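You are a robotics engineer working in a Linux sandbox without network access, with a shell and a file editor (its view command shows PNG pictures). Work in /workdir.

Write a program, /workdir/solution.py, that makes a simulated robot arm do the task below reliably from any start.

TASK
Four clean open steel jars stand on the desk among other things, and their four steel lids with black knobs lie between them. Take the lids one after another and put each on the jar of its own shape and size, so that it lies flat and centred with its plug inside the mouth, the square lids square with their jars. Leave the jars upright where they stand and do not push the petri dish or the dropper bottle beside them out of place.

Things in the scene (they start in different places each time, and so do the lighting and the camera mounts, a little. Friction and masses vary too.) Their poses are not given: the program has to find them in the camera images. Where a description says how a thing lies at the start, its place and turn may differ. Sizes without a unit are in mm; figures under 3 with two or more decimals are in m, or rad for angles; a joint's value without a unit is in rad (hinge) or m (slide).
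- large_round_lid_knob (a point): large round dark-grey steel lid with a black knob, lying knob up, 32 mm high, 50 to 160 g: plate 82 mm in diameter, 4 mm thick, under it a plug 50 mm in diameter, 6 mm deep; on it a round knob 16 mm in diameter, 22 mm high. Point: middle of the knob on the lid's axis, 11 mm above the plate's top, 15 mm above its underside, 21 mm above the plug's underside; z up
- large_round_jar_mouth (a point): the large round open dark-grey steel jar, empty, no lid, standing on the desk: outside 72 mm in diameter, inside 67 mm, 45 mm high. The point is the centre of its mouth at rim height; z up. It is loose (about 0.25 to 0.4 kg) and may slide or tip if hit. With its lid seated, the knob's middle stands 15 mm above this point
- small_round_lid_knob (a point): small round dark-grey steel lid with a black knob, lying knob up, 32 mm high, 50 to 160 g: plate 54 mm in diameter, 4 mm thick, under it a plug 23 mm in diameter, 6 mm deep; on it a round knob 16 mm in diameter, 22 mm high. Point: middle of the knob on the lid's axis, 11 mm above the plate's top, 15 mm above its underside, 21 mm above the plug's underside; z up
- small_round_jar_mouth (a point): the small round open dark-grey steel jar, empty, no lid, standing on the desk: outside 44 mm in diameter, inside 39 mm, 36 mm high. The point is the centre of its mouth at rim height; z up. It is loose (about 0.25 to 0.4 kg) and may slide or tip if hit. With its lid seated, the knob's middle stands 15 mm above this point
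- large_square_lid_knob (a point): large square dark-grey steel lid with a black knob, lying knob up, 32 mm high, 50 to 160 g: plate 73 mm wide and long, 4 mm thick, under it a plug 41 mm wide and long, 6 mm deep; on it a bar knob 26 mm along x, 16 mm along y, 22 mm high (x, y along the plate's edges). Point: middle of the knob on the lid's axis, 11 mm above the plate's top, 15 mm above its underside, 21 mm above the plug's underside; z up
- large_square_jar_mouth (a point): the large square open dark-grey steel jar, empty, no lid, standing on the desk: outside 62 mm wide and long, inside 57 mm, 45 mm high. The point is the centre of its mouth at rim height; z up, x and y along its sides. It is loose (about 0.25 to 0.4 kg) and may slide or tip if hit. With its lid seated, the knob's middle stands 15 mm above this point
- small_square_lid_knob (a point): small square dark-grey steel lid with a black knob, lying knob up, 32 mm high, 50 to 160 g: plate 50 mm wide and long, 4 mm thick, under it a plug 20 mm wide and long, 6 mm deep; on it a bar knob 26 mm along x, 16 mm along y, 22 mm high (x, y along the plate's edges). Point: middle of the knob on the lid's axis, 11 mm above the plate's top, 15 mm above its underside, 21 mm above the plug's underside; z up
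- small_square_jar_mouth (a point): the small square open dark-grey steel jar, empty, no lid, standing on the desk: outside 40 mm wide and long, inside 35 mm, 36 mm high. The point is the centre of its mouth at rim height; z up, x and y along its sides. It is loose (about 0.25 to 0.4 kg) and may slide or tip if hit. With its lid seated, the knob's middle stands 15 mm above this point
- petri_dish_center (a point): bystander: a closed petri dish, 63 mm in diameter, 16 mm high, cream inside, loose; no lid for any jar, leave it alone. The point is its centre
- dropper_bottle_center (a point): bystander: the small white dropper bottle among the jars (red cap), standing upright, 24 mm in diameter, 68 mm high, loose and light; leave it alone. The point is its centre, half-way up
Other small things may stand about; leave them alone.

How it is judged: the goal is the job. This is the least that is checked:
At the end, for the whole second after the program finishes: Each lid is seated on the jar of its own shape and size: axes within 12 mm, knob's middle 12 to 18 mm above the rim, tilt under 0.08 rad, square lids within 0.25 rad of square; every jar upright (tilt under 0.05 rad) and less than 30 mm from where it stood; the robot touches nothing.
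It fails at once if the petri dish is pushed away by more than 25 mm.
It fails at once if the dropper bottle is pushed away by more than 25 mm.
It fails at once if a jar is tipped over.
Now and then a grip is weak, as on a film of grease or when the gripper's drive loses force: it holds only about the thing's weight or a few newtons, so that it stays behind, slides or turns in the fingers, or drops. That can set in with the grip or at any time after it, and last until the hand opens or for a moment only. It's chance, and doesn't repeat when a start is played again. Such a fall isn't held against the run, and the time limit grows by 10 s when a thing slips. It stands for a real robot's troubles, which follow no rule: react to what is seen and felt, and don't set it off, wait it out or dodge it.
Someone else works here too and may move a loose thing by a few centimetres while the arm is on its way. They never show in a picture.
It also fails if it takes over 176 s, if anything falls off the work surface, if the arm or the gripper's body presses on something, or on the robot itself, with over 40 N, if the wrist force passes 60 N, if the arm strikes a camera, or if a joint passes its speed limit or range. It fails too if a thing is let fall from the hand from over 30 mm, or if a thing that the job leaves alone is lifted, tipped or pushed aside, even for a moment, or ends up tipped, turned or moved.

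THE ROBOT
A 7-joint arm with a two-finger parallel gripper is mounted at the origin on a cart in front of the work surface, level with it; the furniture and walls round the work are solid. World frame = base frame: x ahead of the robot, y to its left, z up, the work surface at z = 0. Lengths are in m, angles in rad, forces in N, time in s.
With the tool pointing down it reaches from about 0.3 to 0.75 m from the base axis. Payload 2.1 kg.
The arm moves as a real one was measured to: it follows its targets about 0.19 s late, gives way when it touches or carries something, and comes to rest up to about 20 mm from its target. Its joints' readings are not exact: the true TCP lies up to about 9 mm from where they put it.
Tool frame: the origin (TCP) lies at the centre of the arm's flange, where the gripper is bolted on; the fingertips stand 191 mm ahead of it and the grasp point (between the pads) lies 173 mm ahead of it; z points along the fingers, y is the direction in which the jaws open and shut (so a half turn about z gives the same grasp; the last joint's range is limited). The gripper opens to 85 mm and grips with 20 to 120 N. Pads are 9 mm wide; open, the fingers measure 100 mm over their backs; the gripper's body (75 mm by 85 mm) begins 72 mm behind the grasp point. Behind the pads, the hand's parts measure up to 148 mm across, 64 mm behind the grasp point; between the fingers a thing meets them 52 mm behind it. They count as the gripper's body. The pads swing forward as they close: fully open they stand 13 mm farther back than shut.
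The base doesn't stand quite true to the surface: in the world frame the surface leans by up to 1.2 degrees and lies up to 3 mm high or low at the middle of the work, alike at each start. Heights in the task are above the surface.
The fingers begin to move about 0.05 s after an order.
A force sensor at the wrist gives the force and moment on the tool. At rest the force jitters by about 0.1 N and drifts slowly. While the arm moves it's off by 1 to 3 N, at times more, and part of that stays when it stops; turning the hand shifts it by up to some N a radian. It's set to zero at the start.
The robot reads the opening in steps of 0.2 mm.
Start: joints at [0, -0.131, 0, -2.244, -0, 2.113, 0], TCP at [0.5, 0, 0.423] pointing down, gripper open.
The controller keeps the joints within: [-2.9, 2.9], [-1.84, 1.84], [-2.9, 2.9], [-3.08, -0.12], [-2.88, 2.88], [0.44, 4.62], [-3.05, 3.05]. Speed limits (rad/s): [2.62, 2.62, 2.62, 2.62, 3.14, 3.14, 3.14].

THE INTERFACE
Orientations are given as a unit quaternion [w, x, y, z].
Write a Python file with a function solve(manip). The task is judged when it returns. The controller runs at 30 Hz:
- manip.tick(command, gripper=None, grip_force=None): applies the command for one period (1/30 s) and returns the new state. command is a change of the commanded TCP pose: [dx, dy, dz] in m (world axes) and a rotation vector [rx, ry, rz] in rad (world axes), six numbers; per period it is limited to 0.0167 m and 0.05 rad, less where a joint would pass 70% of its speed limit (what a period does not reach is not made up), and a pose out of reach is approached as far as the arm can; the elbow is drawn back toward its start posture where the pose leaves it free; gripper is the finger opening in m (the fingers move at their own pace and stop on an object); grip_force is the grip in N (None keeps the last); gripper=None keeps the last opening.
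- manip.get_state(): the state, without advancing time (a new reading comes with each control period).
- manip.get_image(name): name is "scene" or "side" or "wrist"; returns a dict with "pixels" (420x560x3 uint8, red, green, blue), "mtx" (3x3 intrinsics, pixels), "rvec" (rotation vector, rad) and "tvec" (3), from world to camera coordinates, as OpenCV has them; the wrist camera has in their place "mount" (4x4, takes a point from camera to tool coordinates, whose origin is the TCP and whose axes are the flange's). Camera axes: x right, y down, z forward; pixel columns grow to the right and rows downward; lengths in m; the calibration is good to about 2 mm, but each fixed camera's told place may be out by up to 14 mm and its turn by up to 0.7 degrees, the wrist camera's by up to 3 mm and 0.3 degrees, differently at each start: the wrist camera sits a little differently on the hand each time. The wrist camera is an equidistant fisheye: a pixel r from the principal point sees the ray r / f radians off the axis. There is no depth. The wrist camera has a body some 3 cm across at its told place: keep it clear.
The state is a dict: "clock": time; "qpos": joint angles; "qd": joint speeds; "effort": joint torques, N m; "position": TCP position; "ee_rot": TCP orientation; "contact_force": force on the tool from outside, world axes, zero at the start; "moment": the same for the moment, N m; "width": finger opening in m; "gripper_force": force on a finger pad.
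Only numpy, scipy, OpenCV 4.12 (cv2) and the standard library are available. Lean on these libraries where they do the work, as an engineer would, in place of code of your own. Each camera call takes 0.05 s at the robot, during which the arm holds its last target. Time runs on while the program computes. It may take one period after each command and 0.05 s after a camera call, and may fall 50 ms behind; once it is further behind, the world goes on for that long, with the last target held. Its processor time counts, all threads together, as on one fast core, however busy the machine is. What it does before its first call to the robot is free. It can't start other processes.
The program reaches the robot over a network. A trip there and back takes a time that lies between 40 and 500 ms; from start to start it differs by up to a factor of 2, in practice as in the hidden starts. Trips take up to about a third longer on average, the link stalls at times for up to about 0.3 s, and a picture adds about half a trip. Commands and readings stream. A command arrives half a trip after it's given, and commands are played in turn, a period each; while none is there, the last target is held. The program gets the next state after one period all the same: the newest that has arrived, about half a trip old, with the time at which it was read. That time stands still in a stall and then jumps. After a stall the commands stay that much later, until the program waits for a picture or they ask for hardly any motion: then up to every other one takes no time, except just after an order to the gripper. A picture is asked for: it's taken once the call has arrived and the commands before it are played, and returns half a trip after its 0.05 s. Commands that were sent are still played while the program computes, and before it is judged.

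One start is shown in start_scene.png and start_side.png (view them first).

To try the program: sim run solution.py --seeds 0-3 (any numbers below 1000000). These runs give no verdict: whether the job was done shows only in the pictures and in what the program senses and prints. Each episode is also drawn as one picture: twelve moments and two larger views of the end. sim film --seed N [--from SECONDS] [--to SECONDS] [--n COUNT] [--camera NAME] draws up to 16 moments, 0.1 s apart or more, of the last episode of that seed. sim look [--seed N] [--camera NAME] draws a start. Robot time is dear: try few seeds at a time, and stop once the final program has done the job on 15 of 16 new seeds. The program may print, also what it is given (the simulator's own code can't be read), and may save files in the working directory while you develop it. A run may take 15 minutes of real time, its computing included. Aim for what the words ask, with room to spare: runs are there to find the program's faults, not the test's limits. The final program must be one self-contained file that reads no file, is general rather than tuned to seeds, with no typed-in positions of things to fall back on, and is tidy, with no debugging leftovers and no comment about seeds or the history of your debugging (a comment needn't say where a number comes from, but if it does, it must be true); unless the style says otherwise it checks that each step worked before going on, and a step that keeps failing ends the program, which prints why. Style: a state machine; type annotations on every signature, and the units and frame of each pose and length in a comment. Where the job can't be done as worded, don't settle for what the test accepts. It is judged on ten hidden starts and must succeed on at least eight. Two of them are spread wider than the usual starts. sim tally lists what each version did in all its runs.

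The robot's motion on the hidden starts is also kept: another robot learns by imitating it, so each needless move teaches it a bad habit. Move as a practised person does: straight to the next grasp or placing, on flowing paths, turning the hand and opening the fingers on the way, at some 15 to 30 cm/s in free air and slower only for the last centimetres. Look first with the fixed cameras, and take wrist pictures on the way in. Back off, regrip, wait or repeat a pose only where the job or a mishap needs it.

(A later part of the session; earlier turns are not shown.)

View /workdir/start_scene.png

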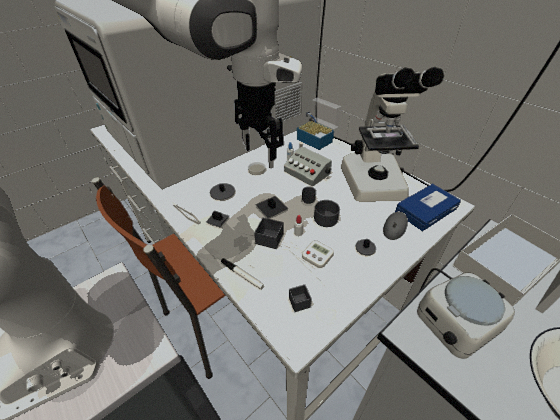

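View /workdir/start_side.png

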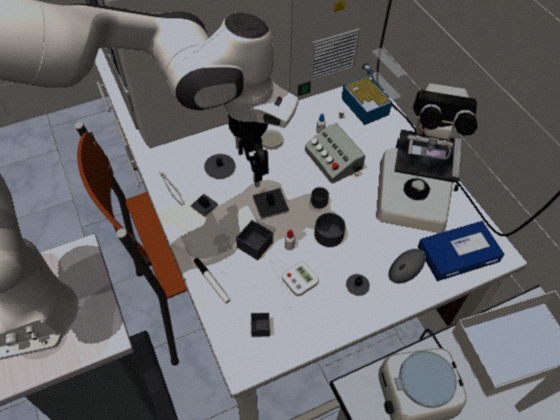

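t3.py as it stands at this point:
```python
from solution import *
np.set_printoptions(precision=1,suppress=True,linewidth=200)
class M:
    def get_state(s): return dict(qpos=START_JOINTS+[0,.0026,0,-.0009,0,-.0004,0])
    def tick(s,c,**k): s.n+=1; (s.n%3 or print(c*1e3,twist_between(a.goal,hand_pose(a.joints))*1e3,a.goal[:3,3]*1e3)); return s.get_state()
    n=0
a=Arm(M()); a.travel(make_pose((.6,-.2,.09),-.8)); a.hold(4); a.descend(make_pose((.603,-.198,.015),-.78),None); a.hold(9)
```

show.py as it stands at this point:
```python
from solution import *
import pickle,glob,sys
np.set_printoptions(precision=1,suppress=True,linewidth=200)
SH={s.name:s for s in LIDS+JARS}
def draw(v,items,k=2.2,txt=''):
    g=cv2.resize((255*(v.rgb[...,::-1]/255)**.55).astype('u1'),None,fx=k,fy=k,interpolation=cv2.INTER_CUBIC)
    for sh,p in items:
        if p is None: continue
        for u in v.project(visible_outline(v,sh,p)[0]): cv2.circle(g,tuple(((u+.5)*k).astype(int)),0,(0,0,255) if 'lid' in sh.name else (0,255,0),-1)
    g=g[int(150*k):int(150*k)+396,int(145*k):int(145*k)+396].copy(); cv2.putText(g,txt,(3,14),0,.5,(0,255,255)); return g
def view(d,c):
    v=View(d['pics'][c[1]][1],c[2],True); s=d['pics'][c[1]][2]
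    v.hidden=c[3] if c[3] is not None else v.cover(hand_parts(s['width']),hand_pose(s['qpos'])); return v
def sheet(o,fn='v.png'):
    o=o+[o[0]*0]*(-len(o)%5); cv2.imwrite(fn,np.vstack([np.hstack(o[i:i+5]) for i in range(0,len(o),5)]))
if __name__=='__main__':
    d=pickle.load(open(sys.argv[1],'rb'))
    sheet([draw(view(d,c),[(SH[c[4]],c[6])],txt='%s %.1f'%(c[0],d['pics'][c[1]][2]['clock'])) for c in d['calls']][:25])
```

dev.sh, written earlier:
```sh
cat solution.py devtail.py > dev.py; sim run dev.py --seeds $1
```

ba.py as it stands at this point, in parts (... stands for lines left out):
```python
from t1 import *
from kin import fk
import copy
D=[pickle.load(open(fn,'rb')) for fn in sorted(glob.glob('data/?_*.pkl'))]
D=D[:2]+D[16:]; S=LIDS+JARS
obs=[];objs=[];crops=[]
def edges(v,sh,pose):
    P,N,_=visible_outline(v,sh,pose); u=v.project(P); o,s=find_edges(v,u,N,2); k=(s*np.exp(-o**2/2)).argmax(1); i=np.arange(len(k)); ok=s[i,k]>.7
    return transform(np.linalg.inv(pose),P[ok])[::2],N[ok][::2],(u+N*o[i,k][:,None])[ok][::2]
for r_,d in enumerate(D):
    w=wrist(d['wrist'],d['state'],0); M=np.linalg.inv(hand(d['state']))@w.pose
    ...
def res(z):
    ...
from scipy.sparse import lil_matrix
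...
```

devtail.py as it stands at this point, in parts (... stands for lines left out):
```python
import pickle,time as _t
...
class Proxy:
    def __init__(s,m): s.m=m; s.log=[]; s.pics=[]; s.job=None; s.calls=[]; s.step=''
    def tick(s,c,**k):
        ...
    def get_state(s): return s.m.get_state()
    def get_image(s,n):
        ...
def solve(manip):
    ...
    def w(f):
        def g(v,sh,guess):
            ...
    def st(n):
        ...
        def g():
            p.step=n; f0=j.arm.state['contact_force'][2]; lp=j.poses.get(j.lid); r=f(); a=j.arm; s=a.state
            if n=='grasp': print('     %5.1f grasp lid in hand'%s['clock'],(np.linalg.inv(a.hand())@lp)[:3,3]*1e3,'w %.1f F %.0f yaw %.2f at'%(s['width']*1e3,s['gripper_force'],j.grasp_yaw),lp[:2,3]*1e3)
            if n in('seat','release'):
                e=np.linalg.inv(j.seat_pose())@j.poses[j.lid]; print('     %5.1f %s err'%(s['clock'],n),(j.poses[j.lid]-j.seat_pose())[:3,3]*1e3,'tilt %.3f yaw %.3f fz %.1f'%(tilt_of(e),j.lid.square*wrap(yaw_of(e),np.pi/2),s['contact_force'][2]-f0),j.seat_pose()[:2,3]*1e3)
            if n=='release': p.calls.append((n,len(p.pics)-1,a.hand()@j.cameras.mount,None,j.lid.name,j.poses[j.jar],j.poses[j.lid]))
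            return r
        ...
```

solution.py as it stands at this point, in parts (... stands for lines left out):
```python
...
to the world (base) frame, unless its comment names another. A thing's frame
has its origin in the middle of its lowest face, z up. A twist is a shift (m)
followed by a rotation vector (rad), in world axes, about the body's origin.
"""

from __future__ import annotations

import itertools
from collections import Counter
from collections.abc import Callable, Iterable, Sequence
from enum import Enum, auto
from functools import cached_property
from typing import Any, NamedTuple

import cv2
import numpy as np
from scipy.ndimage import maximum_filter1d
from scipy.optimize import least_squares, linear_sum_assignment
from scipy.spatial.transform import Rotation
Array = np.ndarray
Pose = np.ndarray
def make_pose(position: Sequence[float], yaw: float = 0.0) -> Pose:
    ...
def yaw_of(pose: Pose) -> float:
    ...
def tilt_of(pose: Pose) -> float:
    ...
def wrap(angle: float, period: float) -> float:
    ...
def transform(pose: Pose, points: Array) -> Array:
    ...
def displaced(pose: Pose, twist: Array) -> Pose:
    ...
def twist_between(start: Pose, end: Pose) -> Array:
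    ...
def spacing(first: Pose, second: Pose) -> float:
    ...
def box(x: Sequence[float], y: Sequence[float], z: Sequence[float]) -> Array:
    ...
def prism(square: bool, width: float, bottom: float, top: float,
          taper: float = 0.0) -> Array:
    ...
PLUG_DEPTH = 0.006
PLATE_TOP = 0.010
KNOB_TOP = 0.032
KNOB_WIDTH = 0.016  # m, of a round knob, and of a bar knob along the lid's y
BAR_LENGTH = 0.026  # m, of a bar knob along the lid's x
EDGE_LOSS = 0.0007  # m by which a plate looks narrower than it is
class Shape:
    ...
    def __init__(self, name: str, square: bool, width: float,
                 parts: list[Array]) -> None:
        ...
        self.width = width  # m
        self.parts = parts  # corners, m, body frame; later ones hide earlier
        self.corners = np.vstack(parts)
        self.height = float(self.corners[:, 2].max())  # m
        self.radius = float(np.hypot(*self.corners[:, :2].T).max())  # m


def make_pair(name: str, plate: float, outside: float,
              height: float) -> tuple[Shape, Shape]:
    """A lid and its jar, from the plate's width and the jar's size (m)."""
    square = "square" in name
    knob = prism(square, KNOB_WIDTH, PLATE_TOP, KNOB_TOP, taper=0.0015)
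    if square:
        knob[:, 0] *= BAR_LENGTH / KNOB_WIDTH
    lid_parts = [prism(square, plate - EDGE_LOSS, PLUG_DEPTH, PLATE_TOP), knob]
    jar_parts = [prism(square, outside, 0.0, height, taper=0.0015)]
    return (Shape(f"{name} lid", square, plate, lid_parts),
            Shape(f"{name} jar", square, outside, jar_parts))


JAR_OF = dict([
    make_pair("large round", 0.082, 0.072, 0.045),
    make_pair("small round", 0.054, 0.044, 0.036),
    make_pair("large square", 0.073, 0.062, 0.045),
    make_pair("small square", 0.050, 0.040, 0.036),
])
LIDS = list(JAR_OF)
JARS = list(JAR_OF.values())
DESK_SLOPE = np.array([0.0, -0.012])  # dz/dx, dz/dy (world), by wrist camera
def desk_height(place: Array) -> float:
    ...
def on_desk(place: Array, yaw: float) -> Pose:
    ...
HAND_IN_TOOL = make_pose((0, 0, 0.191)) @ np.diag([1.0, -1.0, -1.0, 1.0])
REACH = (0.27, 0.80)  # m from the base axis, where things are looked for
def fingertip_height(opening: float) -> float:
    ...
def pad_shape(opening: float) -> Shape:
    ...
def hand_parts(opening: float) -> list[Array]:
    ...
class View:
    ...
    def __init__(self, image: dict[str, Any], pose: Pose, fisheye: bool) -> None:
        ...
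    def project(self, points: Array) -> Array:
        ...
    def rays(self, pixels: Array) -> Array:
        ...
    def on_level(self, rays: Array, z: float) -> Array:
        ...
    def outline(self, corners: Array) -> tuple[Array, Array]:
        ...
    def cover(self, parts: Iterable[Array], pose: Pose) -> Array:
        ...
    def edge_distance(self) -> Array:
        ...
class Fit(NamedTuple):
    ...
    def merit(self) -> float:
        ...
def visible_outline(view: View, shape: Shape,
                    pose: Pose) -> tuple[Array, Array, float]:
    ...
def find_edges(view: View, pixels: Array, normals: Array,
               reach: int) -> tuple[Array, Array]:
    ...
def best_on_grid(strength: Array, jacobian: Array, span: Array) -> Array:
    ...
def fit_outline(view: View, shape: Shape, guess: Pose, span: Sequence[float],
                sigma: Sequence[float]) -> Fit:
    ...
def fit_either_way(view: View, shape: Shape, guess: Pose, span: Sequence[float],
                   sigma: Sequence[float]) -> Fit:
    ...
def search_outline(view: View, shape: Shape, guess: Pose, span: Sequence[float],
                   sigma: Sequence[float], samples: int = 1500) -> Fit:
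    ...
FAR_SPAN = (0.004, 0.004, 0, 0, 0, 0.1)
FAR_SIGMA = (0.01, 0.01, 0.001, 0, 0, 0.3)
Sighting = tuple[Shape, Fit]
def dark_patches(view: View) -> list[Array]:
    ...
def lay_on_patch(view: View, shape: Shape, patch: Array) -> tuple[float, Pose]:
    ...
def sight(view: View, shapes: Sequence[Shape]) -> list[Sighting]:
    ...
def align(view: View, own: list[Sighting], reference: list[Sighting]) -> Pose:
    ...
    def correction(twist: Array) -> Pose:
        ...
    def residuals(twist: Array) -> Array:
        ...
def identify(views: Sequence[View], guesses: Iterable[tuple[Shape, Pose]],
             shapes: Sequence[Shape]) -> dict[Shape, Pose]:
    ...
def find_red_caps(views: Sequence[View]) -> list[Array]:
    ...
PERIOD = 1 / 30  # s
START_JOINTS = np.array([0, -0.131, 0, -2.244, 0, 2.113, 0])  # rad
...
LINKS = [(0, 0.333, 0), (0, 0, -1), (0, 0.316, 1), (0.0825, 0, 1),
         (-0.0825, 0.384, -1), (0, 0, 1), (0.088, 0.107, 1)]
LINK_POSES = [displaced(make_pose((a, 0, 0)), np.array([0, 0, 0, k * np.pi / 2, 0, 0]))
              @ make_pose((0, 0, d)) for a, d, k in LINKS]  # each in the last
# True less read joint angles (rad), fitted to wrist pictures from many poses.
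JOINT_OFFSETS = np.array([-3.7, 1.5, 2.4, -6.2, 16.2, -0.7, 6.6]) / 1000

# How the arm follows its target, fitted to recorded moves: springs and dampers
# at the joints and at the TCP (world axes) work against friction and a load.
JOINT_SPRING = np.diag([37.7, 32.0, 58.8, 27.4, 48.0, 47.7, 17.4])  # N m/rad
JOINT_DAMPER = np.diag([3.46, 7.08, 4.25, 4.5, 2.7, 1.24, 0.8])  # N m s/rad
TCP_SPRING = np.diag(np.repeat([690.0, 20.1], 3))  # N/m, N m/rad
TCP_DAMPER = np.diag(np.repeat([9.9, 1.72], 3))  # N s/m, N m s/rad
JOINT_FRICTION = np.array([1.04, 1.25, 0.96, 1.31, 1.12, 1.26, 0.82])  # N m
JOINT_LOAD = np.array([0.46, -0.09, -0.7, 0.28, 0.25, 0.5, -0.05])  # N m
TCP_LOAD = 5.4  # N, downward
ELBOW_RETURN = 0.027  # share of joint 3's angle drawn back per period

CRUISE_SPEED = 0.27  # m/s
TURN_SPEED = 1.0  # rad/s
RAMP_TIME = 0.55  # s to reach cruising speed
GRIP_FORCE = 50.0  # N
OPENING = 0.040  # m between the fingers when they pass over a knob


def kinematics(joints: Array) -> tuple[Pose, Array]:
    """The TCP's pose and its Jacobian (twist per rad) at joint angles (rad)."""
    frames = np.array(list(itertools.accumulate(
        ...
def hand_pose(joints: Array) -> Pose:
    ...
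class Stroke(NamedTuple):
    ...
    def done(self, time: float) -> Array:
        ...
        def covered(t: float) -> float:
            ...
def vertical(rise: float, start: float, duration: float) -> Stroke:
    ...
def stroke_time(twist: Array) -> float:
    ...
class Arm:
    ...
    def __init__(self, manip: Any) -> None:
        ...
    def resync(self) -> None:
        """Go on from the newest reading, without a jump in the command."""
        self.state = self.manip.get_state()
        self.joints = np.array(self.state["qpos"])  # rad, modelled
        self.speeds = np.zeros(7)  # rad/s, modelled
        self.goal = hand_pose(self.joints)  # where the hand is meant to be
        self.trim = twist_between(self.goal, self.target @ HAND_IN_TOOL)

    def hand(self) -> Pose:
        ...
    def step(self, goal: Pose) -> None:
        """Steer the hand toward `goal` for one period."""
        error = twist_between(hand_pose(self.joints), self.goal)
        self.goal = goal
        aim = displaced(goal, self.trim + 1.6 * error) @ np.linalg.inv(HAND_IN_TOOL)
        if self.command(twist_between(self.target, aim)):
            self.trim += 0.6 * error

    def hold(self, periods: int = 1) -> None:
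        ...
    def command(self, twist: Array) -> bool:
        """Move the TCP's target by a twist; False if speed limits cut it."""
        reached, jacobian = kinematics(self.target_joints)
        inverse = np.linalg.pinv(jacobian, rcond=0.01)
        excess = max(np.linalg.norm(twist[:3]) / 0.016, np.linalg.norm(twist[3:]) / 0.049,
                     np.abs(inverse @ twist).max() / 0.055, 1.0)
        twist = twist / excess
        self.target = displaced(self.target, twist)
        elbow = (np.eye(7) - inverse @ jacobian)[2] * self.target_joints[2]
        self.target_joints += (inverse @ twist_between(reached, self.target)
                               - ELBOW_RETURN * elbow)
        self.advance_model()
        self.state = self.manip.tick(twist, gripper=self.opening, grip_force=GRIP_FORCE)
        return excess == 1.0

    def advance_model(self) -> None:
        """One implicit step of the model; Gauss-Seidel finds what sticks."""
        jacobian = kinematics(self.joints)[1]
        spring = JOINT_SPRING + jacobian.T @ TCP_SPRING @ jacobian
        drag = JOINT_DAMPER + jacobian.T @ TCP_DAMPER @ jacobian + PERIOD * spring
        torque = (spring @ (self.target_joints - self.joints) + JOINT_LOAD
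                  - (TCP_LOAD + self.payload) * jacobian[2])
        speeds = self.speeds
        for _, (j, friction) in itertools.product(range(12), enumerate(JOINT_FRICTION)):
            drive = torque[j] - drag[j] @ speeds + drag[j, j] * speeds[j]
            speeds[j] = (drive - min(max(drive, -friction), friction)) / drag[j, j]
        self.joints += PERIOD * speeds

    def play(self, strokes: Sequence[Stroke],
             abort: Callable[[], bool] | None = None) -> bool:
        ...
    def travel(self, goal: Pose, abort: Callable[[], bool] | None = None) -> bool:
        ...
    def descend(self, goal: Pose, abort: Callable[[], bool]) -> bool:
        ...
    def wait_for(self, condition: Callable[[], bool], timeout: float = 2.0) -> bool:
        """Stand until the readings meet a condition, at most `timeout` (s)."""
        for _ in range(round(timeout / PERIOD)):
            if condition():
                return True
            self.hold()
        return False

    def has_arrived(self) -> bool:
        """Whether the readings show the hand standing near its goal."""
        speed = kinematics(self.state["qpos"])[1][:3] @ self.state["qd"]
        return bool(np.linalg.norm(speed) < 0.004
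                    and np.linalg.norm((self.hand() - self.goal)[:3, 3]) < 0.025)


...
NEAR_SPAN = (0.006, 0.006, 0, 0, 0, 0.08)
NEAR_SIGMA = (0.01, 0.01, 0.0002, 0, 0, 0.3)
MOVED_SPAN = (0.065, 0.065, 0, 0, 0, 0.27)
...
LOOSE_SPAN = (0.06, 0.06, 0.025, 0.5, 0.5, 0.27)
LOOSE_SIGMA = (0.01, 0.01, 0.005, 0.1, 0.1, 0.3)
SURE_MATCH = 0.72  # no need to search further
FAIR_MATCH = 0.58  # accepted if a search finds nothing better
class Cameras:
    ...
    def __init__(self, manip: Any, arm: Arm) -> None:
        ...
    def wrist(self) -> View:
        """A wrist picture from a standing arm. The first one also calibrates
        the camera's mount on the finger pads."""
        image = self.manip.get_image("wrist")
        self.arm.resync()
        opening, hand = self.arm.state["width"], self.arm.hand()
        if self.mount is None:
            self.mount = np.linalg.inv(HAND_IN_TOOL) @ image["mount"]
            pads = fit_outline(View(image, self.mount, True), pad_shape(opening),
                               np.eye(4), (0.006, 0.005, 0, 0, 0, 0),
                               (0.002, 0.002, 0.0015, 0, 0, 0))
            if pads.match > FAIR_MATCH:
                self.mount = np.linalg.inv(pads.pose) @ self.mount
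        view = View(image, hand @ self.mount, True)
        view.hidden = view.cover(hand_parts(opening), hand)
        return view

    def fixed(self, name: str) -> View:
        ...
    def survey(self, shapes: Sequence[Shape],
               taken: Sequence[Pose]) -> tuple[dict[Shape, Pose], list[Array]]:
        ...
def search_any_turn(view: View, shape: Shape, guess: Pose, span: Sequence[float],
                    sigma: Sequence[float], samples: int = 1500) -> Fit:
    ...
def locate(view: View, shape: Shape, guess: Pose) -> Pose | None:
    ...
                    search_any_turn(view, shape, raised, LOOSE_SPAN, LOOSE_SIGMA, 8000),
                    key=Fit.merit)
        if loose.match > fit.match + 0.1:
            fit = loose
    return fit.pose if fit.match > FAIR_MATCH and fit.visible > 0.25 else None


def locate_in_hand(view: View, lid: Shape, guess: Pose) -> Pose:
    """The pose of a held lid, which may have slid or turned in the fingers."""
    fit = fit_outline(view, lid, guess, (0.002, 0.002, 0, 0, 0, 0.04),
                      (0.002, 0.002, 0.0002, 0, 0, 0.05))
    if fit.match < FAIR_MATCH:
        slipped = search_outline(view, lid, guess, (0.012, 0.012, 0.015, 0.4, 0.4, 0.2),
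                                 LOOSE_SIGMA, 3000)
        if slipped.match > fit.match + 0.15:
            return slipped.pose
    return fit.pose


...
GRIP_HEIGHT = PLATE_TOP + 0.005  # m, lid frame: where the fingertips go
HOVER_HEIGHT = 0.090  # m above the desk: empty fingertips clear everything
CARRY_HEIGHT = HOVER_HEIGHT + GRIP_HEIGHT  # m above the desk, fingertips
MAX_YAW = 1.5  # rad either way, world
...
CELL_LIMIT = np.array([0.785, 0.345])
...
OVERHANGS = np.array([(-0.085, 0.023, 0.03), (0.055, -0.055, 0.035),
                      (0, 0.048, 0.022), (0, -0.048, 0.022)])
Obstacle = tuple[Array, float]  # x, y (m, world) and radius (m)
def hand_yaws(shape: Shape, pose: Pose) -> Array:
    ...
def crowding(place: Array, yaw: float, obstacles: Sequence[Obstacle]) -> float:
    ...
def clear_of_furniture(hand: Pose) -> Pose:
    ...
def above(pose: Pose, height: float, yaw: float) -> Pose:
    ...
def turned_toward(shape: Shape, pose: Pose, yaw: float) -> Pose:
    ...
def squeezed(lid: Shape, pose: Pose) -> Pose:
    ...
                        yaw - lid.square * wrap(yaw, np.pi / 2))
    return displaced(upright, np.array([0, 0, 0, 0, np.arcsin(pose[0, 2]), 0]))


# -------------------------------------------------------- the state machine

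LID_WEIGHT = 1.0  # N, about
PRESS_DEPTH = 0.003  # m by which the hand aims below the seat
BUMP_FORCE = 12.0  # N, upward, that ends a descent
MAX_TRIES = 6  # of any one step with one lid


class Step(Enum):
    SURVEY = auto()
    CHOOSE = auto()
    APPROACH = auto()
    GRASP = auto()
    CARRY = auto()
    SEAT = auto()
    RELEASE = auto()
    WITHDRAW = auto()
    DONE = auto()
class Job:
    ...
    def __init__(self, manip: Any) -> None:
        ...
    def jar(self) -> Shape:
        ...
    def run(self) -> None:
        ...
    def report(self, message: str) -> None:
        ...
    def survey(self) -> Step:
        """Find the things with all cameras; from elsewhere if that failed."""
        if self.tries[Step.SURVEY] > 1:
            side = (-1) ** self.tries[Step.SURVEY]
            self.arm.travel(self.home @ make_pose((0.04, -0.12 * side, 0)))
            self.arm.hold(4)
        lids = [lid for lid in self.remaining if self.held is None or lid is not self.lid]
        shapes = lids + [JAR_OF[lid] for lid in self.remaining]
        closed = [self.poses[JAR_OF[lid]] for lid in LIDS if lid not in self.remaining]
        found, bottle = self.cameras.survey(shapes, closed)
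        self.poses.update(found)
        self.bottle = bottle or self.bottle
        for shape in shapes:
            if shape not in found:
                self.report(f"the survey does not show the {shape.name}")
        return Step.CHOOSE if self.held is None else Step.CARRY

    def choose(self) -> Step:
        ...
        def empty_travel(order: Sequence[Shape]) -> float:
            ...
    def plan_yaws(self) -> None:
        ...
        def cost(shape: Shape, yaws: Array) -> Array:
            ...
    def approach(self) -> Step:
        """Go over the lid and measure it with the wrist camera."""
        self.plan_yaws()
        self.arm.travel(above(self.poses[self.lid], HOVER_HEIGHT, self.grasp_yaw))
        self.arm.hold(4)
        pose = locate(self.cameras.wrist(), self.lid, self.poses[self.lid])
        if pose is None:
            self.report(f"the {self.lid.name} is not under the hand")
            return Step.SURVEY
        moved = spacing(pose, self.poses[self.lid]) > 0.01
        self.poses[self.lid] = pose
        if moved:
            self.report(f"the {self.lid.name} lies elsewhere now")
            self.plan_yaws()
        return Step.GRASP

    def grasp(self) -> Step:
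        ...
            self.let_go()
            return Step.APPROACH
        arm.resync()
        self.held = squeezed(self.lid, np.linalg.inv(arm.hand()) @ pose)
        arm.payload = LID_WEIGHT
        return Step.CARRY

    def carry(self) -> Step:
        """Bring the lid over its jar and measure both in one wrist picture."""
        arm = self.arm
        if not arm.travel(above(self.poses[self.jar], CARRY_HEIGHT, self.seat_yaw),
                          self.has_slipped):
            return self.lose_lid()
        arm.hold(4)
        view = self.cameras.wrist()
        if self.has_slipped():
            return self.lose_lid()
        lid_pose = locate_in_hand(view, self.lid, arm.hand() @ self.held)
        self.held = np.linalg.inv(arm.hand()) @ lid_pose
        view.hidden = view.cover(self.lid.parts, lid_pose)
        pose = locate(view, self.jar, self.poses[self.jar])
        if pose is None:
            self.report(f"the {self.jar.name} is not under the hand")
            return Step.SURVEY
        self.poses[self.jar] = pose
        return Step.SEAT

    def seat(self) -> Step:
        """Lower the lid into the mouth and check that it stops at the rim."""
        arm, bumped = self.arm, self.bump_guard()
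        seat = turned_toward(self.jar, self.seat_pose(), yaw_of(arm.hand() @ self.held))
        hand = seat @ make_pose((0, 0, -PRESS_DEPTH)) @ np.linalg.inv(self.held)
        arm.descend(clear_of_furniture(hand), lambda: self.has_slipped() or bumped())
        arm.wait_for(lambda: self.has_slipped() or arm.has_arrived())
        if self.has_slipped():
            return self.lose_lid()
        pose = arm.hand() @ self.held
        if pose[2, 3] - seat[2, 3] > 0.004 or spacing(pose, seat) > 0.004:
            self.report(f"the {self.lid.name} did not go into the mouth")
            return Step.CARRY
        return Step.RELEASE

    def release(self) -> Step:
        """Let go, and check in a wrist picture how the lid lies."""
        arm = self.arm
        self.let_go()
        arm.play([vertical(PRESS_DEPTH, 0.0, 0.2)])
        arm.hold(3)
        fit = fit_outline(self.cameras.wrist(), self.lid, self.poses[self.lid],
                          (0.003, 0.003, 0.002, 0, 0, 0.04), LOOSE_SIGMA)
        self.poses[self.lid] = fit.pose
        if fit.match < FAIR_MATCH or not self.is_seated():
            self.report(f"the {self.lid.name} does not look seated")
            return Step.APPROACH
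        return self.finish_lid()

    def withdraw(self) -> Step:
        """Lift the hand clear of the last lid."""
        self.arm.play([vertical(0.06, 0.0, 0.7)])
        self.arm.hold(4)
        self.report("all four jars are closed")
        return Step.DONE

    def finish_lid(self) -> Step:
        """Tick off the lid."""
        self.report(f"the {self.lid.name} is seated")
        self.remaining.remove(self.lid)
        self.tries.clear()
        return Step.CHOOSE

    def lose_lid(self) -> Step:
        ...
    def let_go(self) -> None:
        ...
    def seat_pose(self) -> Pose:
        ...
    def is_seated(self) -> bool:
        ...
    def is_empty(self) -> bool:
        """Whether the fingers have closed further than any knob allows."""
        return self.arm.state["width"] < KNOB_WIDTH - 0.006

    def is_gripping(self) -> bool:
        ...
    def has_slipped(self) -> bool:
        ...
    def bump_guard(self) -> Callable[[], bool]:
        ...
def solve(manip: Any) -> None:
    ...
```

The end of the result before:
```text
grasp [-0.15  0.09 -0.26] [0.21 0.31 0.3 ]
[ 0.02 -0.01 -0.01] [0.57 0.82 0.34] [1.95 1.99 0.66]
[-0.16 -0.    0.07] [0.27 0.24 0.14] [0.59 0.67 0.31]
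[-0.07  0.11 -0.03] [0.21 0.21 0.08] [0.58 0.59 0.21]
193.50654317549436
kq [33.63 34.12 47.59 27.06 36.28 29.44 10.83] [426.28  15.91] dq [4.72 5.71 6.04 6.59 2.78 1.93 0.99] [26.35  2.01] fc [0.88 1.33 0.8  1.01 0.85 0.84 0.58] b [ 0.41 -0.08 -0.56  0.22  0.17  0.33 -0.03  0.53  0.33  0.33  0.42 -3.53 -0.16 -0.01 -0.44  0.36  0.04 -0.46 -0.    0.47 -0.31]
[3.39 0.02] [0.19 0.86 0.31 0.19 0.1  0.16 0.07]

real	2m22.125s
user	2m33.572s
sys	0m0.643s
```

```bash
cd /workdir; cat > ed.py <<'E'
s=open('solution.py').read()
def rep(a,b):
    global s
    assert a in s,a
    s=s.replace(a,b)
def between(a,b,t):
    global s
    i=s.index(a); j=s.index(b,i); s=s[:i]+t+s[j:]
def save(): open('solution.py','w').write(s)
E
python3 - <<'E'
from ed import *
between("# How the arm follows","ELBOW_RETURN",'''# How the arm follows its target, fitted to recorded moves: springs, dampers and
# masses at the joints and at the TCP (world axes), with friction and a load.
JOINT_SPRING = np.diag([33.6, 34.1, 47.6, 27.1, 36.3, 29.4, 10.8])  # N m/rad
JOINT_DAMPER = np.diag([4.72, 5.71, 6.04, 6.59, 2.78, 1.93, 0.99])  # N m s/rad
JOINT_MASS = np.diag([0.19, 0.86, 0.31, 0.19, 0.10, 0.16, 0.07])  # kg m^2
TCP_SPRING = np.diag(np.repeat([426.0, 15.9], 3))  # N/m, N m/rad
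TCP_DAMPER = np.diag(np.repeat([26.4, 2.01], 3))  # N s/m, N m s/rad
TCP_MASS = np.diag(np.repeat([3.39, 0.02], 3))  # kg, kg m^2
JOINT_FRICTION = np.array([0.88, 1.33, 0.80, 1.01, 0.85, 0.84, 0.58])  # N m
JOINT_LOAD = np.array([0.41, -0.08, -0.56, 0.22, 0.17, 0.33, -0.03])  # N m
TCP_LOAD = 3.53  # N, downward
''')
between("        drag = JOINT_DAMPER","        speeds = self.speeds",'''        inertia = (JOINT_MASS + jacobian.T @ TCP_MASS @ jacobian) / PERIOD
        drag = (JOINT_DAMPER + jacobian.T @ TCP_DAMPER @ jacobian
                + PERIOD * spring + inertia)
        torque = (spring @ (self.target_joints - self.joints) + inertia @ self.speeds
                  + JOINT_LOAD - (TCP_LOAD + self.payload) * jacobian[2])
''')
save()
E
cat > t3.py <<'E'
from solution import *
import sys
from multiprocessing import Pool
np.set_printoptions(precision=2,suppress=True,linewidth=200)
class M:
    def __init__(s): s.q=START_JOINTS+[0,.0026,0,-.0009,0,-.0004,0]; s.c=[]
    def get_state(s): return dict(qpos=s.q)
    def tick(s,c,**k): s.q=s.a.joints.copy(); s.c.append(c); return s.get_state()
class A(Arm):
    def resync(s): super().resync(); s.ref=s.goal; s.e=np.zeros(6)
    def step(s,goal):
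        kp,ki,kd,al=s.g
        e=twist_between(hand_pose(s.joints),s.ref); s.goal=goal; s.ref=displaced(s.ref,al*twist_between(s.ref,goal))
        aim=displaced(goal,s.trim+kp*e+kd*(e-s.e))@np.linalg.inv(HAND_IN_TOOL); s.e=e
        if s.command(twist_between(s.target,aim)): s.trim+=ki*e
def ev(g):
    m=M(); a=m.a=A(m); a.g=g; r=np.random.default_rng(0); o=[]
    for k in range(10):
        p=np.array([r.uniform(.35,.68),r.uniform(-.28,.25),.09]); y=r.uniform(-.7,.7)
        a.travel(make_pose(p,y)); a.hold(6); h=a.hand(); a.hold(6); d=np.linalg.norm((a.hand()-h)[:3,3]); e0=np.linalg.norm(h[:3,3]-p); a.resync()
        p=p+[*r.normal(0,.003,2),-r.choice([.075,.055])]; a.descend(make_pose(p,y+r.normal(0,.02)),None); a.hold(6); e=twist_between(a.goal,a.hand()); a.hold(10); a.resync()
        o.append([e0,d,np.hypot(*e[:2]),abs(e[2]),abs(e[5])])
    o=np.array(o)*1e3; return '%s mean %s max %s jerk %.3f'%(g,o.mean(0),o.max(0),np.sqrt((np.diff(np.array(m.c)[:,:3],2,axis=0)**2).mean())*1e3)
G=[(0,0,0,1),(1.6,.6,0,1)]+[(kp,ki,kd,al) for al in(1,.4,.25) for kp,ki,kd in[(1,.3,1),(1.6,.4,2),(2.5,.6,3),(3.5,.8,4)]]
print('\n'.join(Pool(4).map(ev,G)))
E
OMP_NUM_THREADS=1 python3 t3.py
```

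```text
(0, 0, 0, 1) mean [9.07 0.63 6.41 3.83 7.9 ] max [11.53  1.87 10.46  7.08 19.59] jerk 0.050
(1.6, 0.6, 0, 1) mean [4.54 1.8  2.72 1.57 1.2 ] max [8.98 4.29 4.91 3.98 2.94] jerk 0.553
(1, 0.3, 1, 1) mean [6.6  0.85 0.93 0.8  2.  ] max [11.07  1.85  1.87  1.01  5.9 ] jerk 0.270
(1.6, 0.4, 2, 1) mean [4.75 0.76 0.55 0.63 1.6 ] max [8.   1.42 1.01 1.01 4.91] jerk 0.304
(2.5, 0.6, 3, 1) mean [3.05 0.67 0.47 0.58 0.83] max [5.16 1.14 0.87 0.91 1.74] jerk 0.370
(3.5, 0.8, 4, 1) mean [2.29 0.54 0.26 0.51 0.55] max [4.   1.13 0.65 0.75 1.26] jerk 0.451
(1, 0.3, 1, 0.4) mean [4.21 0.51 0.51 0.38 1.33] max [7.75 1.13 1.3  0.68 4.83] jerk 0.160
(1.6, 0.4, 2, 0.4) mean [2.79 0.43 0.39 0.31 1.05] max [5.51 1.15 1.14 0.47 3.85] jerk 0.174
(2.5, 0.6, 3, 0.4) mean [1.58 0.42 0.32 0.19 1.  ] max [3.67 1.17 0.6  0.36 3.65] jerk 0.232
(3.5, 0.8, 4, 0.4) mean [1.07 0.41 0.23 0.06 0.54] max [2.79 1.19 0.47 0.24 2.36] jerk 0.325
(1, 0.3, 1, 0.25) mean [3.28 0.56 0.55 0.46 1.81] max [5.37 1.49 1.07 0.69 6.44] jerk 0.126
(1.6, 0.4, 2, 0.25) mean [2.72 0.57 0.21 0.62 0.83] max [4.4  1.55 0.56 0.78 2.59] jerk 0.142
(2.5, 0.6, 3, 0.25) mean [2.63 0.58 0.26 0.73 0.66] max [3.85 1.58 0.43 0.86 2.69] jerk 0.202
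(3.5, 0.8, 4, 0.25) mean [2.55 0.59 0.21 0.79 0.67] max [3.6  1.58 0.37 0.9  2.74] jerk 0.300
```

```bash
cd /workdir; cat > t4.py <<'E'
from show import *
from scipy.optimize import minimize
C=[]
for f in sorted(glob.glob('data/r_*.pkl')):
    d=pickle.load(open(f,'rb'))
    C+=[(view(d,c),SH[c[4]],c[6]) for c in d['calls'][:22 if len(d['calls'])<24 else 6] if 'lid' in c[4]]
def knob(sq,p):
    r0,r1,z1,r2,cr=p/1e3; a=(np.arange(24)+.5)*np.pi/12; u=np.c_[np.cos(a),np.sin(a)]
    core=np.sign(u)*([.013-cr,.008-cr] if sq else 0); R=cr if sq else .008
    return np.vstack([np.c_[core+u*(R-i),[z]*24] for i,z in((r0,.01),(r1,.032-z1),(r2,.032))])
for sq in (False,True):
    def ev(p,pr=0):
        m=[fit_outline(v,Shape('',sq,1,[prism(sq,s.width-p[5]/1e3,.006,.01),knob(sq,p[:5])]),P,np.zeros(6),(.01,.01,.0002,0,0,.1)).match for v,s,P in C if s.square==sq]
        if pr: print(np.array(m)*100)
        return -np.mean(m)
    p=np.array([1.5*(not sq),0,2,1.5,3,.7]); ev(p,1); r=minimize(ev,p,method='Nelder-Mead',options=dict(maxfev=300,initial_simplex=np.vstack([p,p+np.eye(6)*.5]))); print(r.x); ev(r.x,1)
E
python3 t4.py
```

```text
[83.5 61.6 48.9 70.8 64.  84.9 66.1 48.9 69.2 58.5 51.9 92.4 65.9 56.4]
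[ 2.  -0.1  0.5  3.4  3.5  0.6]
[83.7 60.3 56.8 75.5 67.6 83.9 67.4 51.7 73.3 63.5 62.4 91.6 68.7 60.4]
[81.6 69.9 64.6 91.  62.5 66.3 61.7]
[ 0.5 -0.4  2.7  1.7  2.7  0.7]
[81.7 76.6 68.6 90.  67.9 71.4 65.9]
```

```bash
cd /workdir; python3 - <<'E'
from ed import *
rep('''def make_pair(''','''def knob_corners(square: bool) -> Array:
    """Corners (m, lid frame) of a bar knob or a round knob, edges rounded."""
    angles = (np.arange(24) + 0.5) * np.pi / 12
    ring = np.column_stack([np.cos(angles), np.sin(angles)])
    length, radius, taper = (BAR_LENGTH, 0.0027, 0.0003) if square else (
        KNOB_WIDTH, KNOB_WIDTH / 2, 0.002)
    core = np.sign(ring) * [length / 2 - radius, KNOB_WIDTH / 2 - radius]
    levels = ((taper, PLATE_TOP), (0.0, KNOB_TOP - 0.0012), (0.002, KNOB_TOP))
    return np.vstack([np.insert(core + ring * (radius - inset), 2, z, axis=1)
                      for inset, z in levels])


def make_pair(''')
between("    knob = prism(square, KNOB","    jar_parts",'''    lid_parts = [prism(square, plate - EDGE_LOSS, PLUG_DEPTH, PLATE_TOP),
                 knob_corners(square)]
''')
rep('''        self.trim = twist_between(self.goal, self.target @ HAND_IN_TOOL)
''','''        self.expected = self.goal  # the goal, trailing as the arm should
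        self.error = np.zeros(6)  # twist from the modelled hand to that
        self.trim = twist_between(self.goal, self.target @ HAND_IN_TOOL)
''')
between('''        """Steer the hand toward''',"    def hold",'''        """Steer the hand toward `goal` for one period (PID on the model)."""
        error = twist_between(hand_pose(self.joints), self.expected)
        aim = displaced(goal, self.trim + 2.5 * error + 3.0 * (error - self.error))
        self.goal, self.error = goal, error
        self.expected = displaced(self.expected, 0.37 * twist_between(self.expected, goal))
        if self.command(twist_between(self.target, aim @ np.linalg.inv(HAND_IN_TOOL))):
            self.trim += 0.55 * error

''')
between("    def has_arrived","\n\n# ------",'''    def settle(self) -> None:
        """Stand until the arm will be at rest for a picture asked for now."""
        def is_stopping() -> bool:
            speed = kinematics(self.state["qpos"])[1] @ self.state["qd"]
            left = twist_between(self.hand(), self.goal)
            return bool(np.linalg.norm(speed * [1, 1, 1, 0.2, 0.2, 0.2]) < 0.07
                        and np.linalg.norm(left[:3]) < 0.015)

        self.hold(6)
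        self.wait_for(is_stopping, timeout=1.0)
''')
rep('''        image = self.manip.get_image("wrist")''','''        image = self.manip.get_image("wrist")''')
s_=None
rep("self.arm.hold(4)","self.arm.settle()"); rep("arm.hold(4)","arm.settle()")
rep("GRIP_FORCE = 50.0","GRIP_FORCE = 40.0"); rep("KNOB_WIDTH - 0.006","KNOB_WIDTH / 2"); rep("PRESS_DEPTH = 0.003","PRESS_DEPTH = 0.0035")
rep('''def locate_in_hand(''','''def against_jar(view: View, lid: Shape, lid_pose: Pose, jar_pose: Pose) -> View:
    """The view without the part where the lid's plate has its equally dark jar
    behind it, and so shows no edge."""
    knob = cv2.dilate(view.cover(lid.parts[1:], lid_pose), np.ones((15, 15), np.uint8))
    masked = copy.copy(view)
    masked.hidden = view.hidden | (view.cover(JAR_OF[lid].parts, jar_pose) & ~knob)
    return masked


def locate_in_hand(''')
rep("import itertools\n","import copy\nimport itertools\n")
between("    def carry(self)","    def withdraw",'''    def carry(self) -> Step:
        """Bring the lid over its jar and measure both in one wrist picture."""
        hover = above(self.poses[self.jar], CARRY_HEIGHT, self.seat_yaw)
        seen = self.arm.travel(hover, self.has_slipped) and self.measure_pair()
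        if self.has_slipped():
            return self.lose_lid()
        if not seen:
            self.report(f"the {self.jar.name} is not under the hand")
            return Step.SURVEY
        return Step.SEAT

    def seat(self) -> Step:
        """Lower the lid into the mouth and check in a picture that it sits."""
        arm, bumped = self.arm, self.bump_guard()
        seat = turned_toward(self.jar, self.seat_pose(), yaw_of(arm.hand() @ self.held))
        hand = seat @ make_pose((0, 0, -PRESS_DEPTH)) @ np.linalg.inv(self.held)
        lowered = arm.descend(clear_of_furniture(hand),
                              lambda: self.has_slipped() or bumped())
        seen = lowered and self.measure_pair()
        if self.has_slipped():
            return self.lose_lid()
        if not (seen and self.is_seated()):
            self.report(f"the {self.lid.name} did not go into the mouth")
            return Step.CARRY
        return Step.RELEASE

    def release(self) -> Step:
        """Stop pressing, let go, and check that the fingers have opened."""
        arm, gripped = self.arm, self.arm.state["width"]
        self.let_go()
        arm.play([vertical(0.001, 0.0, 0.15)])
        if not arm.wait_for(lambda: arm.state["width"] > gripped + 0.003):
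            self.report("the fingers do not open")
            return Step.RELEASE
        return self.finish_lid()

''')
rep('''    def finish_lid(''','''    def measure_pair(self) -> bool:
        """Measure the held lid and its jar; False if either is missing."""
        self.arm.settle()
        view = self.cameras.wrist()
        if self.has_slipped():
            return False
        lid_pose, jar_pose = self.poses[self.lid], self.poses[self.jar]
        lid_pose = locate_in_hand(against_jar(view, self.lid, lid_pose, jar_pose),
                                  self.lid, lid_pose)
        self.held = np.linalg.inv(self.arm.hand()) @ lid_pose
        view.hidden = view.cover(self.lid.parts, lid_pose)
        jar_pose = locate(view, self.jar, jar_pose)
        if jar_pose is None:
            return False
        self.poses.update({self.lid: lid_pose, self.jar: jar_pose})
        return True

    def finish_lid(''')
rep('''        if moved:
''','''        if self.is_seated():
            return self.finish_lid()
        if moved:
''')
save()
t=open('devtail.py').read()
t=t.replace("if n in('seat','release')","if n=='seat'")
t='\n'.join(l for l in t.split('\n') if "if n=='release'" not in l)
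open('devtail.py','w').write(t)
E
sh dev.sh 1-4
```

```text
seed 1: ran (41.96 s, 0.5 s of it while the program computed)
  peaks (forces smoothed over 0.04 s; joint_speed as a share of its limit): {'wrist_N': 9.19, 'joint_speed': 0.39}
  printed:
           4.1 locate small round lid d [-1.6  1.3 -0.1  0.   0.   0. ] m 0.82 v 1.00 t 0.01
           5.8 grasp lid in hand [  0.   -0.3 -15. ] w 14.3 F 23 yaw -0.10 at [ 339.9 -294.7]
           8.0 locate_in_hand small round lid d [-0.7  0.3 -0.1  0.   0.   0. ] m 0.82 v 0.32 t 0.01
           8.0 locate small round jar d [-1.7  0.1  0.   0.   0.   0. ] m 0.79 v 0.56 t 0.01
           9.8 locate_in_hand small round lid d [-0.1  0.1 -0.   0.   0.   0. ] m 0.80 v 0.31 t 0.01
           9.8 locate small round jar d [ 0.1 -0.   0.   0.   0.   0. ] m 0.86 v 0.27 t 0.01
           9.8 seat err [ 1.1 -0.7  0.2] tilt 0.006 yaw 0.000 fz 1.8 [ 435.2 -148.7]
      10.1 s  the small round lid is seated
          12.9 locate small square lid d [ 0.5  0.7 -0.1  0.   0.  -2.1] m 0.87 v 1.00 t 0.02
          14.6 grasp lid in hand [ -0.7   0.3 -15.3] w 13.7 F 43 yaw -1.35 at [490.5 -40.3]
          17.0 locate_in_hand small square lid d [ 0.7 -0.2  0.   0.  -0.  -2. ] m 0.90 v 0.37 t 0.01
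          17.0 locate small square jar d [ -0.1  -0.8   0.   -0.   -0.  -10.4] m 0.98 v 0.49 t 0.01
          18.8 locate_in_hand small square lid d [ 0.  -0.   0.   0.  -0.  -1.9] m 0.89 v 0.33 t 0.01
          18.8 locate small square jar d [ 0.1 -0.1  0.  -0.  -0.1  0.3] m 1.00 v 0.30 t 0.01
          18.8 seat err [ 0.8 -1.2  1.5] tilt 0.007 yaw -0.001 fz 1.5 [ 666.7 -142.6]
      19.2 s  the small square lid is seated
          21.2 locate large square lid d [ 1.1 -0.4  0.1 -0.   0.   3.9] m 0.85 v 0.96 t 0.03
          22.9 grasp lid in hand [ -2.1   2.7 -16.2] w 13.7 F 42 yaw -0.57 at [695.4 -32.8]
          24.9 locate_in_hand large square lid d [  0.2   0.3   0.1   0.    0.  -11. ] m 0.84 v 0.39 t 0.01
          24.9 locate large square jar d [ 0.3 -1.1 -0.   0.  -0.  22.1] m 0.97 v 0.34 t 0.01
          26.7 locate_in_hand large square lid d [ 0.1  0.   0.1  0.   0.  -2.4] m 0.80 v 0.35 t 0.01
          26.7 locate large square jar d [-0.2  0.8  0.  -0.   0.3 -0.9] m 0.97 v 0.29 t 0.01
          26.7 seat err [ 1.9 -3.9 -0. ] tilt 0.017 yaw 0.008 fz 3.3 [658.9  82.2]
      27.0 s  the large square lid is seated
          29.5 locate large round lid d [ 1.7  0.7 -0.1  0.   0.   0. ] m 0.88 v 0.95 t 0.01
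          31.1 grasp lid in hand [  1.5  10.1 -17.5] w 13.1 F 41 yaw 0.60 at [532.5 273.4]
          33.2 locate_in_hand large round lid d [ 0.3  0.3 -0.   0.   0.   0. ] m 0.77 v 0.30 t 0.01
          33.2 locate large round jar d [0.2 0.5 0.  0.  0.  0. ] m 0.82 v 0.39 t 0.01
      34.7 s  the large round lid did not go into the mouth
          34.7 seat err [ 2.4 -0.5  6.8] tilt 0.009 yaw -0.000 fz 6.1 [575.6 152.2]
          36.1 locate_in_hand large round lid d [-0.6 -0.2 -8.1 19.5 68.  -3.2] m 0.79 v 0.34 t 0.19
          36.1 locate large round jar d [-0.3 -0.1 -0.   0.   0.   0. ] m 0.83 v 0.39 t 0.01
          38.0 locate_in_hand large round lid d [-0.6 -0.1  0.1  0.   0.   0. ] m 0.85 v 0.35 t 0.01
          38.0 locate large round jar d [ 0.4 -0.1 -0.   0.   0.   0. ] m 0.83 v 0.27 t 0.00
          38.0 seat err [ 0.4  0.9 -0.1] tilt 0.005 yaw -0.000 fz 1.6 [575.6 152. ]
      38.3 s  the large round lid is seated
      39.3 s  all four jars are closed
    data/r_1799219240422415842.pkl
seed 2: ran (30.04 s, 0.46 s of it while the program computed)
  peaks (forces smoothed over 0.04 s; joint_speed as a share of its limit): {'wrist_N': 7.01, 'joint_speed': 0.37}; upsets: ['large_round_lid was moved 19 mm at 2.6 s']
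  printed:
           3.7 locate large round lid d [16.5 -9.2 -0.1  0.   0.   0. ] m 0.83 v 0.88 t 0.17
       3.7 s  the large round lid lies elsewhere now
           5.5 grasp lid in hand [ -0.6   0.1 -15.2] w 13.3 F 41 yaw 0.00 at [454.4 -13.1]
           7.7 locate_in_hand large round lid d [ 0.1  0.4 -0.1  0.   0.   0. ] m 0.79 v 0.32 t 0.01
           7.7 locate large round jar d [-0.5  0.1  0.   0.   0.   0. ] m 0.83 v 0.39 t 0.00
           9.6 locate_in_hand large round lid d [-0.1 -0.  -0.1  0.   0.   0. ] m 0.79 v 0.33 t 0.01
       9.6 s  the large round lid did not go into the mouth
           9.6 seat err [ 0.9 -0.9  0.4] tilt 0.004 yaw -0.000 fz 1.9 [580.6   8.4]
          11.1 locate_in_hand large round lid d [ 0.1 -0.  -0.1  0.   0.   0. ] m 0.80 v 0.31 t 0.01
          11.1 locate large round jar d [ 0.1  0.1 -0.   0.   0.   0. ] m 0.83 v 0.37 t 0.01
          13.0 locate_in_hand large round lid d [-0.   0.  -0.1  0.   0.   0. ] m 0.83 v 0.33 t 0.01
      13.0 s  the large round lid did not go into the mouth
          13.0 seat err [ 0.9 -0.8  0.3] tilt 0.004 yaw 0.000 fz 1.8 [580.7   8.5]
          14.7 locate_in_hand large round lid d [ 0.1 -0.  -0.1  0.   0.   0. ] m 0.82 v 0.32 t 0.01
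          14.7 locate large round jar d [-0.  -0.1 -0.   0.   0.   0. ] m 0.86 v 0.38 t 0.00
          16.5 locate_in_hand large round lid d [-0.1 -0.  -0.1  0.   0.   0. ] m 0.83 v 0.33 t 0.01
      16.5 s  the large round lid did not go into the mouth
          16.5 seat err [ 0.7 -1.1  0.1] tilt 0.004 yaw -0.000 fz 2.0 [580.7   8.4]
          18.2 locate_in_hand large round lid d [ 0.  -0.  -0.1  0.   0.   0. ] m 0.83 v 0.32 t 0.01
          18.2 locate large round jar d [0. 0. 0. 0. 0. 0.] m 0.83 v 0.37 t 0.00
          20.1 locate_in_hand large round lid d [-0.1  0.  -0.1  0.   0.   0. ] m 0.84 v 0.33 t 0.01
      20.1 s  the large round lid did not go into the mouth
          20.1 seat err [ 0.8 -1.5 -0. ] tilt 0.005 yaw 0.000 fz 1.4 [580.7   8.4]
          21.7 locate_in_hand large round lid d [ 0.1  0.  -0.1  0.   0.   0. ] m 0.84 v 0.32 t 0.01
          21.7 locate large round jar d [-0.1 -0.1 -0.   0.   0.   0. ] m 0.85 v 0.39 t 0.00
          23.6 locate_in_hand large round lid d [ 0.  -0.1 -0.   0.   0.   0. ] m 0.84 v 0.34 t 0.00
      23.6 s  the large round lid did not go into the mouth
          23.6 seat err [ 0.7  0.4 -0.2] tilt 0.004 yaw 0.000 fz 2.1 [580.6   8.3]
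          25.2 locate_in_hand large round lid d [ 0.   0.  -0.1  0.   0.   0. ] m 0.85 v 0.32 t 0.01
          25.2 locate large round jar d [0.1 0.2 0.  0.  0.  0. ] m 0.84 v 0.38 t 0.01
          27.0 locate_in_hand large round lid d [ 0. -0. -0.  0.  0.  0.] m 0.85 v 0.33 t 0.01
      27.0 s  the large round lid did not go into the mouth
          27.0 seat err [ 0.8 -1.2 -0.3] tilt 0.004 yaw -0.000 fz 2.0 [580.7   8.5]
      27.0 s  giving up after 6 tries at CARRY; not seated: large round lid, small round lid, large square lid, small square lid
    data/r_1799219215985046809.pkl
seed 3: ran (31.42 s, 0.36 s of it while the program computed)
  peaks (forces smoothed over 0.04 s; joint_speed as a share of its limit): {'wrist_N': 7.11, 'joint_speed': 0.24}; upsets: ['large_round_lid was moved 25 mm at 2.7 s']
  printed:
           3.8 locate large round lid d [-13.2  21.7  -0.2   0.    0.    0. ] m 0.88 v 1.00 t 0.18
       3.8 s  the large round lid lies elsewhere now
           6.0 grasp lid in hand [ -0.7   0.6 -15.5] w 14.3 F 24 yaw 0.40 at [526.6  16.9]
           8.2 locate_in_hand large round lid d [ 0.   0.1 -0.1  0.   0.   0. ] m 0.78 v 0.31 t 0.01
           8.2 locate large round jar d [ 0. -0.  0.  0.  0.  0.] m 0.84 v 0.37 t 0.00
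          10.2 locate_in_hand large round lid d [-0.   0.  -0.1  0.   0.   0. ] m 0.81 v 0.34 t 0.01
      10.2 s  the large round lid did not go into the mouth
          10.2 seat err [ 0.8 -0.7  0.3] tilt 0.004 yaw -0.000 fz 1.9 [563.2 107.4]
          11.9 locate_in_hand large round lid d [ 0.1 -0.1 -0.1  0.   0.   0. ] m 0.83 v 0.32 t 0.01
          11.9 locate large round jar d [-0.   0.3 -0.   0.   0.   0. ] m 0.78 v 0.35 t 0.01
          13.8 locate_in_hand large round lid d [-0.   0.1 -0.1  0.   0.   0. ] m 0.82 v 0.34 t 0.01
      13.8 s  the large round lid did not go into the mouth
          13.8 seat err [ 0.7 -0.5  0.1] tilt 0.004 yaw -0.000 fz 1.8 [563.2 107.7]
          15.5 locate_in_hand large round lid d [ 0.1 -0.1 -0.1  0.   0.   0. ] m 0.83 v 0.32 t 0.01
          15.5 locate large round jar d [-0.1  0.  -0.   0.   0.   0. ] m 0.82 v 0.38 t 0.01
          17.4 locate_in_hand large round lid d [-0.   0.  -0.1  0.   0.   0. ] m 0.84 v 0.34 t 0.01
      17.4 s  the large round lid did not go into the mouth
          17.4 seat err [ 0.6 -0.3 -0. ] tilt 0.004 yaw -0.000 fz 1.8 [563.1 107.8]
          19.1 locate_in_hand large round lid d [ 0.1  0.  -0.1  0.   0.   0. ] m 0.84 v 0.31 t 0.01
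          19.1 locate large round jar d [ 0. -0.  0.  0.  0.  0.] m 0.82 v 0.36 t 0.01
          21.1 locate_in_hand large round lid d [-0.  -0.  -0.1  0.   0.   0. ] m 0.83 v 0.33 t 0.01
      21.1 s  the large round lid did not go into the mouth
          21.1 seat err [ 0.7 -1.  -0.2] tilt 0.003 yaw -0.000 fz 1.5 [563.1 107.7]
          22.8 locate_in_hand large round lid d [ 0.1 -0.  -0.1  0.   0.   0. ] m 0.85 v 0.32 t 0.01
          22.8 locate large round jar d [-0.  -0.1 -0.   0.   0.   0. ] m 0.81 v 0.37 t 0.00
          24.7 locate_in_hand large round lid d [-0.1  0.1 -0.   0.   0.   0. ] m 0.85 v 0.33 t 0.00
      24.7 s  the large round lid did not go into the mouth
          24.7 seat err [ 0.8 -1.  -0.3] tilt 0.003 yaw 0.000 fz 1.4 [563.1 107.6]
          26.4 locate_in_hand large round lid d [ 0.1 -0.  -0.1  0.   0.   0. ] m 0.86 v 0.32 t 0.01
          26.4 locate large round jar d [0.1 0.1 0.  0.  0.  0. ] m 0.83 v 0.37 t 0.01
          28.3 locate_in_hand large round lid d [-0.1 -0.  -0.   0.   0.   0. ] m 0.85 v 0.33 t 0.01
      28.3 s  the large round lid did not go into the mouth
          28.3 seat err [ 0.4  0.1 -0.4] tilt 0.003 yaw 0.000 fz 1.4 [563.2 107.7]
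      28.3 s  giving up after 6 tries at CARRY; not seated: large round lid, small round lid, large square lid, small square lid
    data/r_1799219226724397213.pkl
seed 4: ran (33.53 s, 0.38 s of it while the program computed)
  peaks (forces smoothed over 0.04 s; joint_speed as a share of its limit): {'wrist_N': 6.74, 'joint_speed': 0.27}
  printed:
           4.4 locate large round lid d [-0.9 -0.1 -0.1  0.   0.   0. ] m 0.86 v 0.96 t 0.01
           6.2 grasp lid in hand [ -0.8   0.2 -15.6] w 13.3 F 41 yaw 0.00 at [453.7 -28.9]
           8.9 locate_in_hand large round lid d [ 0.4 -0.1 -0.1  0.   0.   0. ] m 0.75 v 0.30 t 0.01
           8.9 locate large round jar d [0.3 0.1 0.  0.  0.  0. ] m 0.85 v 0.37 t 0.01
          10.9 locate_in_hand large round lid d [-0.1  0.2 -0.1  0.   0.   0. ] m 0.79 v 0.33 t 0.01
      10.9 s  the large round lid did not go into the mouth
          10.9 seat err [ 1.1 -0.1  0.2] tilt 0.007 yaw 0.000 fz 2.5 [544.2 134.9]
          12.7 locate_in_hand large round lid d [ 0.1 -0.2 -0.1  0.   0.   0. ] m 0.75 v 0.32 t 0.01
          12.7 locate large round jar d [-0.3  1.1 -0.   0.   0.   0. ] m 0.83 v 0.35 t 0.01
          14.7 locate_in_hand large round lid d [-0.   0.2 -0.1  0.   0.   0. ] m 0.80 v 0.33 t 0.01
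      14.7 s  the large round lid did not go into the mouth
          14.7 seat err [ 1.  -0.1  0. ] tilt 0.005 yaw 0.000 fz 1.4 [544. 136.]
          16.6 locate_in_hand large round lid d [ 0.1 -0.2 -0.   0.   0.   0. ] m 0.77 v 0.31 t 0.01
          16.6 locate large round jar d [ 0.1 -0.4 -0.   0.   0.   0. ] m 0.84 v 0.36 t 0.01
          18.6 locate_in_hand large round lid d [-0.1  0.1 -0.1  0.   0.   0. ] m 0.84 v 0.32 t 0.01
      18.6 s  the large round lid did not go into the mouth
          18.6 seat err [ 1.1 -1.2 -0.1] tilt 0.003 yaw -0.000 fz 1.8 [544.1 135.6]
          20.4 locate_in_hand large round lid d [ 0.1 -0.1 -0.   0.   0.   0. ] m 0.75 v 0.31 t 0.01
          20.4 locate large round jar d [-0. -0.  0.  0.  0.  0.] m 0.86 v 0.36 t 0.00
          22.4 locate_in_hand large round lid d [-0.1  0.1 -0.1  0.   0.   0. ] m 0.85 v 0.33 t 0.01
      22.4 s  the large round lid did not go into the mouth
          22.4 seat err [ 0.9 -0.7 -0.2] tilt 0.003 yaw 0.000 fz 1.8 [544.1 135.6]
          24.2 locate_in_hand large round lid d [ 0.1 -0.1 -0.   0.   0.   0. ] m 0.75 v 0.31 t 0.01
          24.2 locate large round jar d [-0.   0.1 -0.   0.   0.   0. ] m 0.85 v 0.36 t 0.00
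          26.3 locate_in_hand large round lid d [-0.1  0.1 -0.1  0.   0.   0. ] m 0.86 v 0.33 t 0.00
      26.3 s  the large round lid did not go into the mouth
          26.3 seat err [ 0.9 -0.7 -0.3] tilt 0.003 yaw 0.000 fz 1.5 [544.1 135.6]
          28.1 locate_in_hand large round lid d [ 0.1 -0.1 -0.   0.   0.   0. ] m 0.75 v 0.32 t 0.01
          28.1 locate large round jar d [ 0.  -0.1  0.   0.   0.   0. ] m 0.84 v 0.36 t 0.00
          30.1 locate_in_hand large round lid d [-0.1  0.1 -0.1  0.   0.   0. ] m 0.85 v 0.33 t 0.01
      30.1 s  the large round lid did not go into the mouth
          30.1 seat err [ 1.  -1.1 -0.4] tilt 0.004 yaw -0.000 fz 1.2 [544.1 135.6]
      30.1 s  giving up after 6 tries at CARRY; not seated: large round lid, small round lid, large square lid, small square lid
    data/r_1799219229323620029.pkl
seed 1 drawn, picture: /workdir/pics/film_26_1.png
seed 2 drawn, picture: /workdir/pics/film_26_2.png
seed 3 drawn, picture: /workdir/pics/film_26_3.png
seed 4 drawn, picture: /workdir/pics/film_26_4.png
4 run
```

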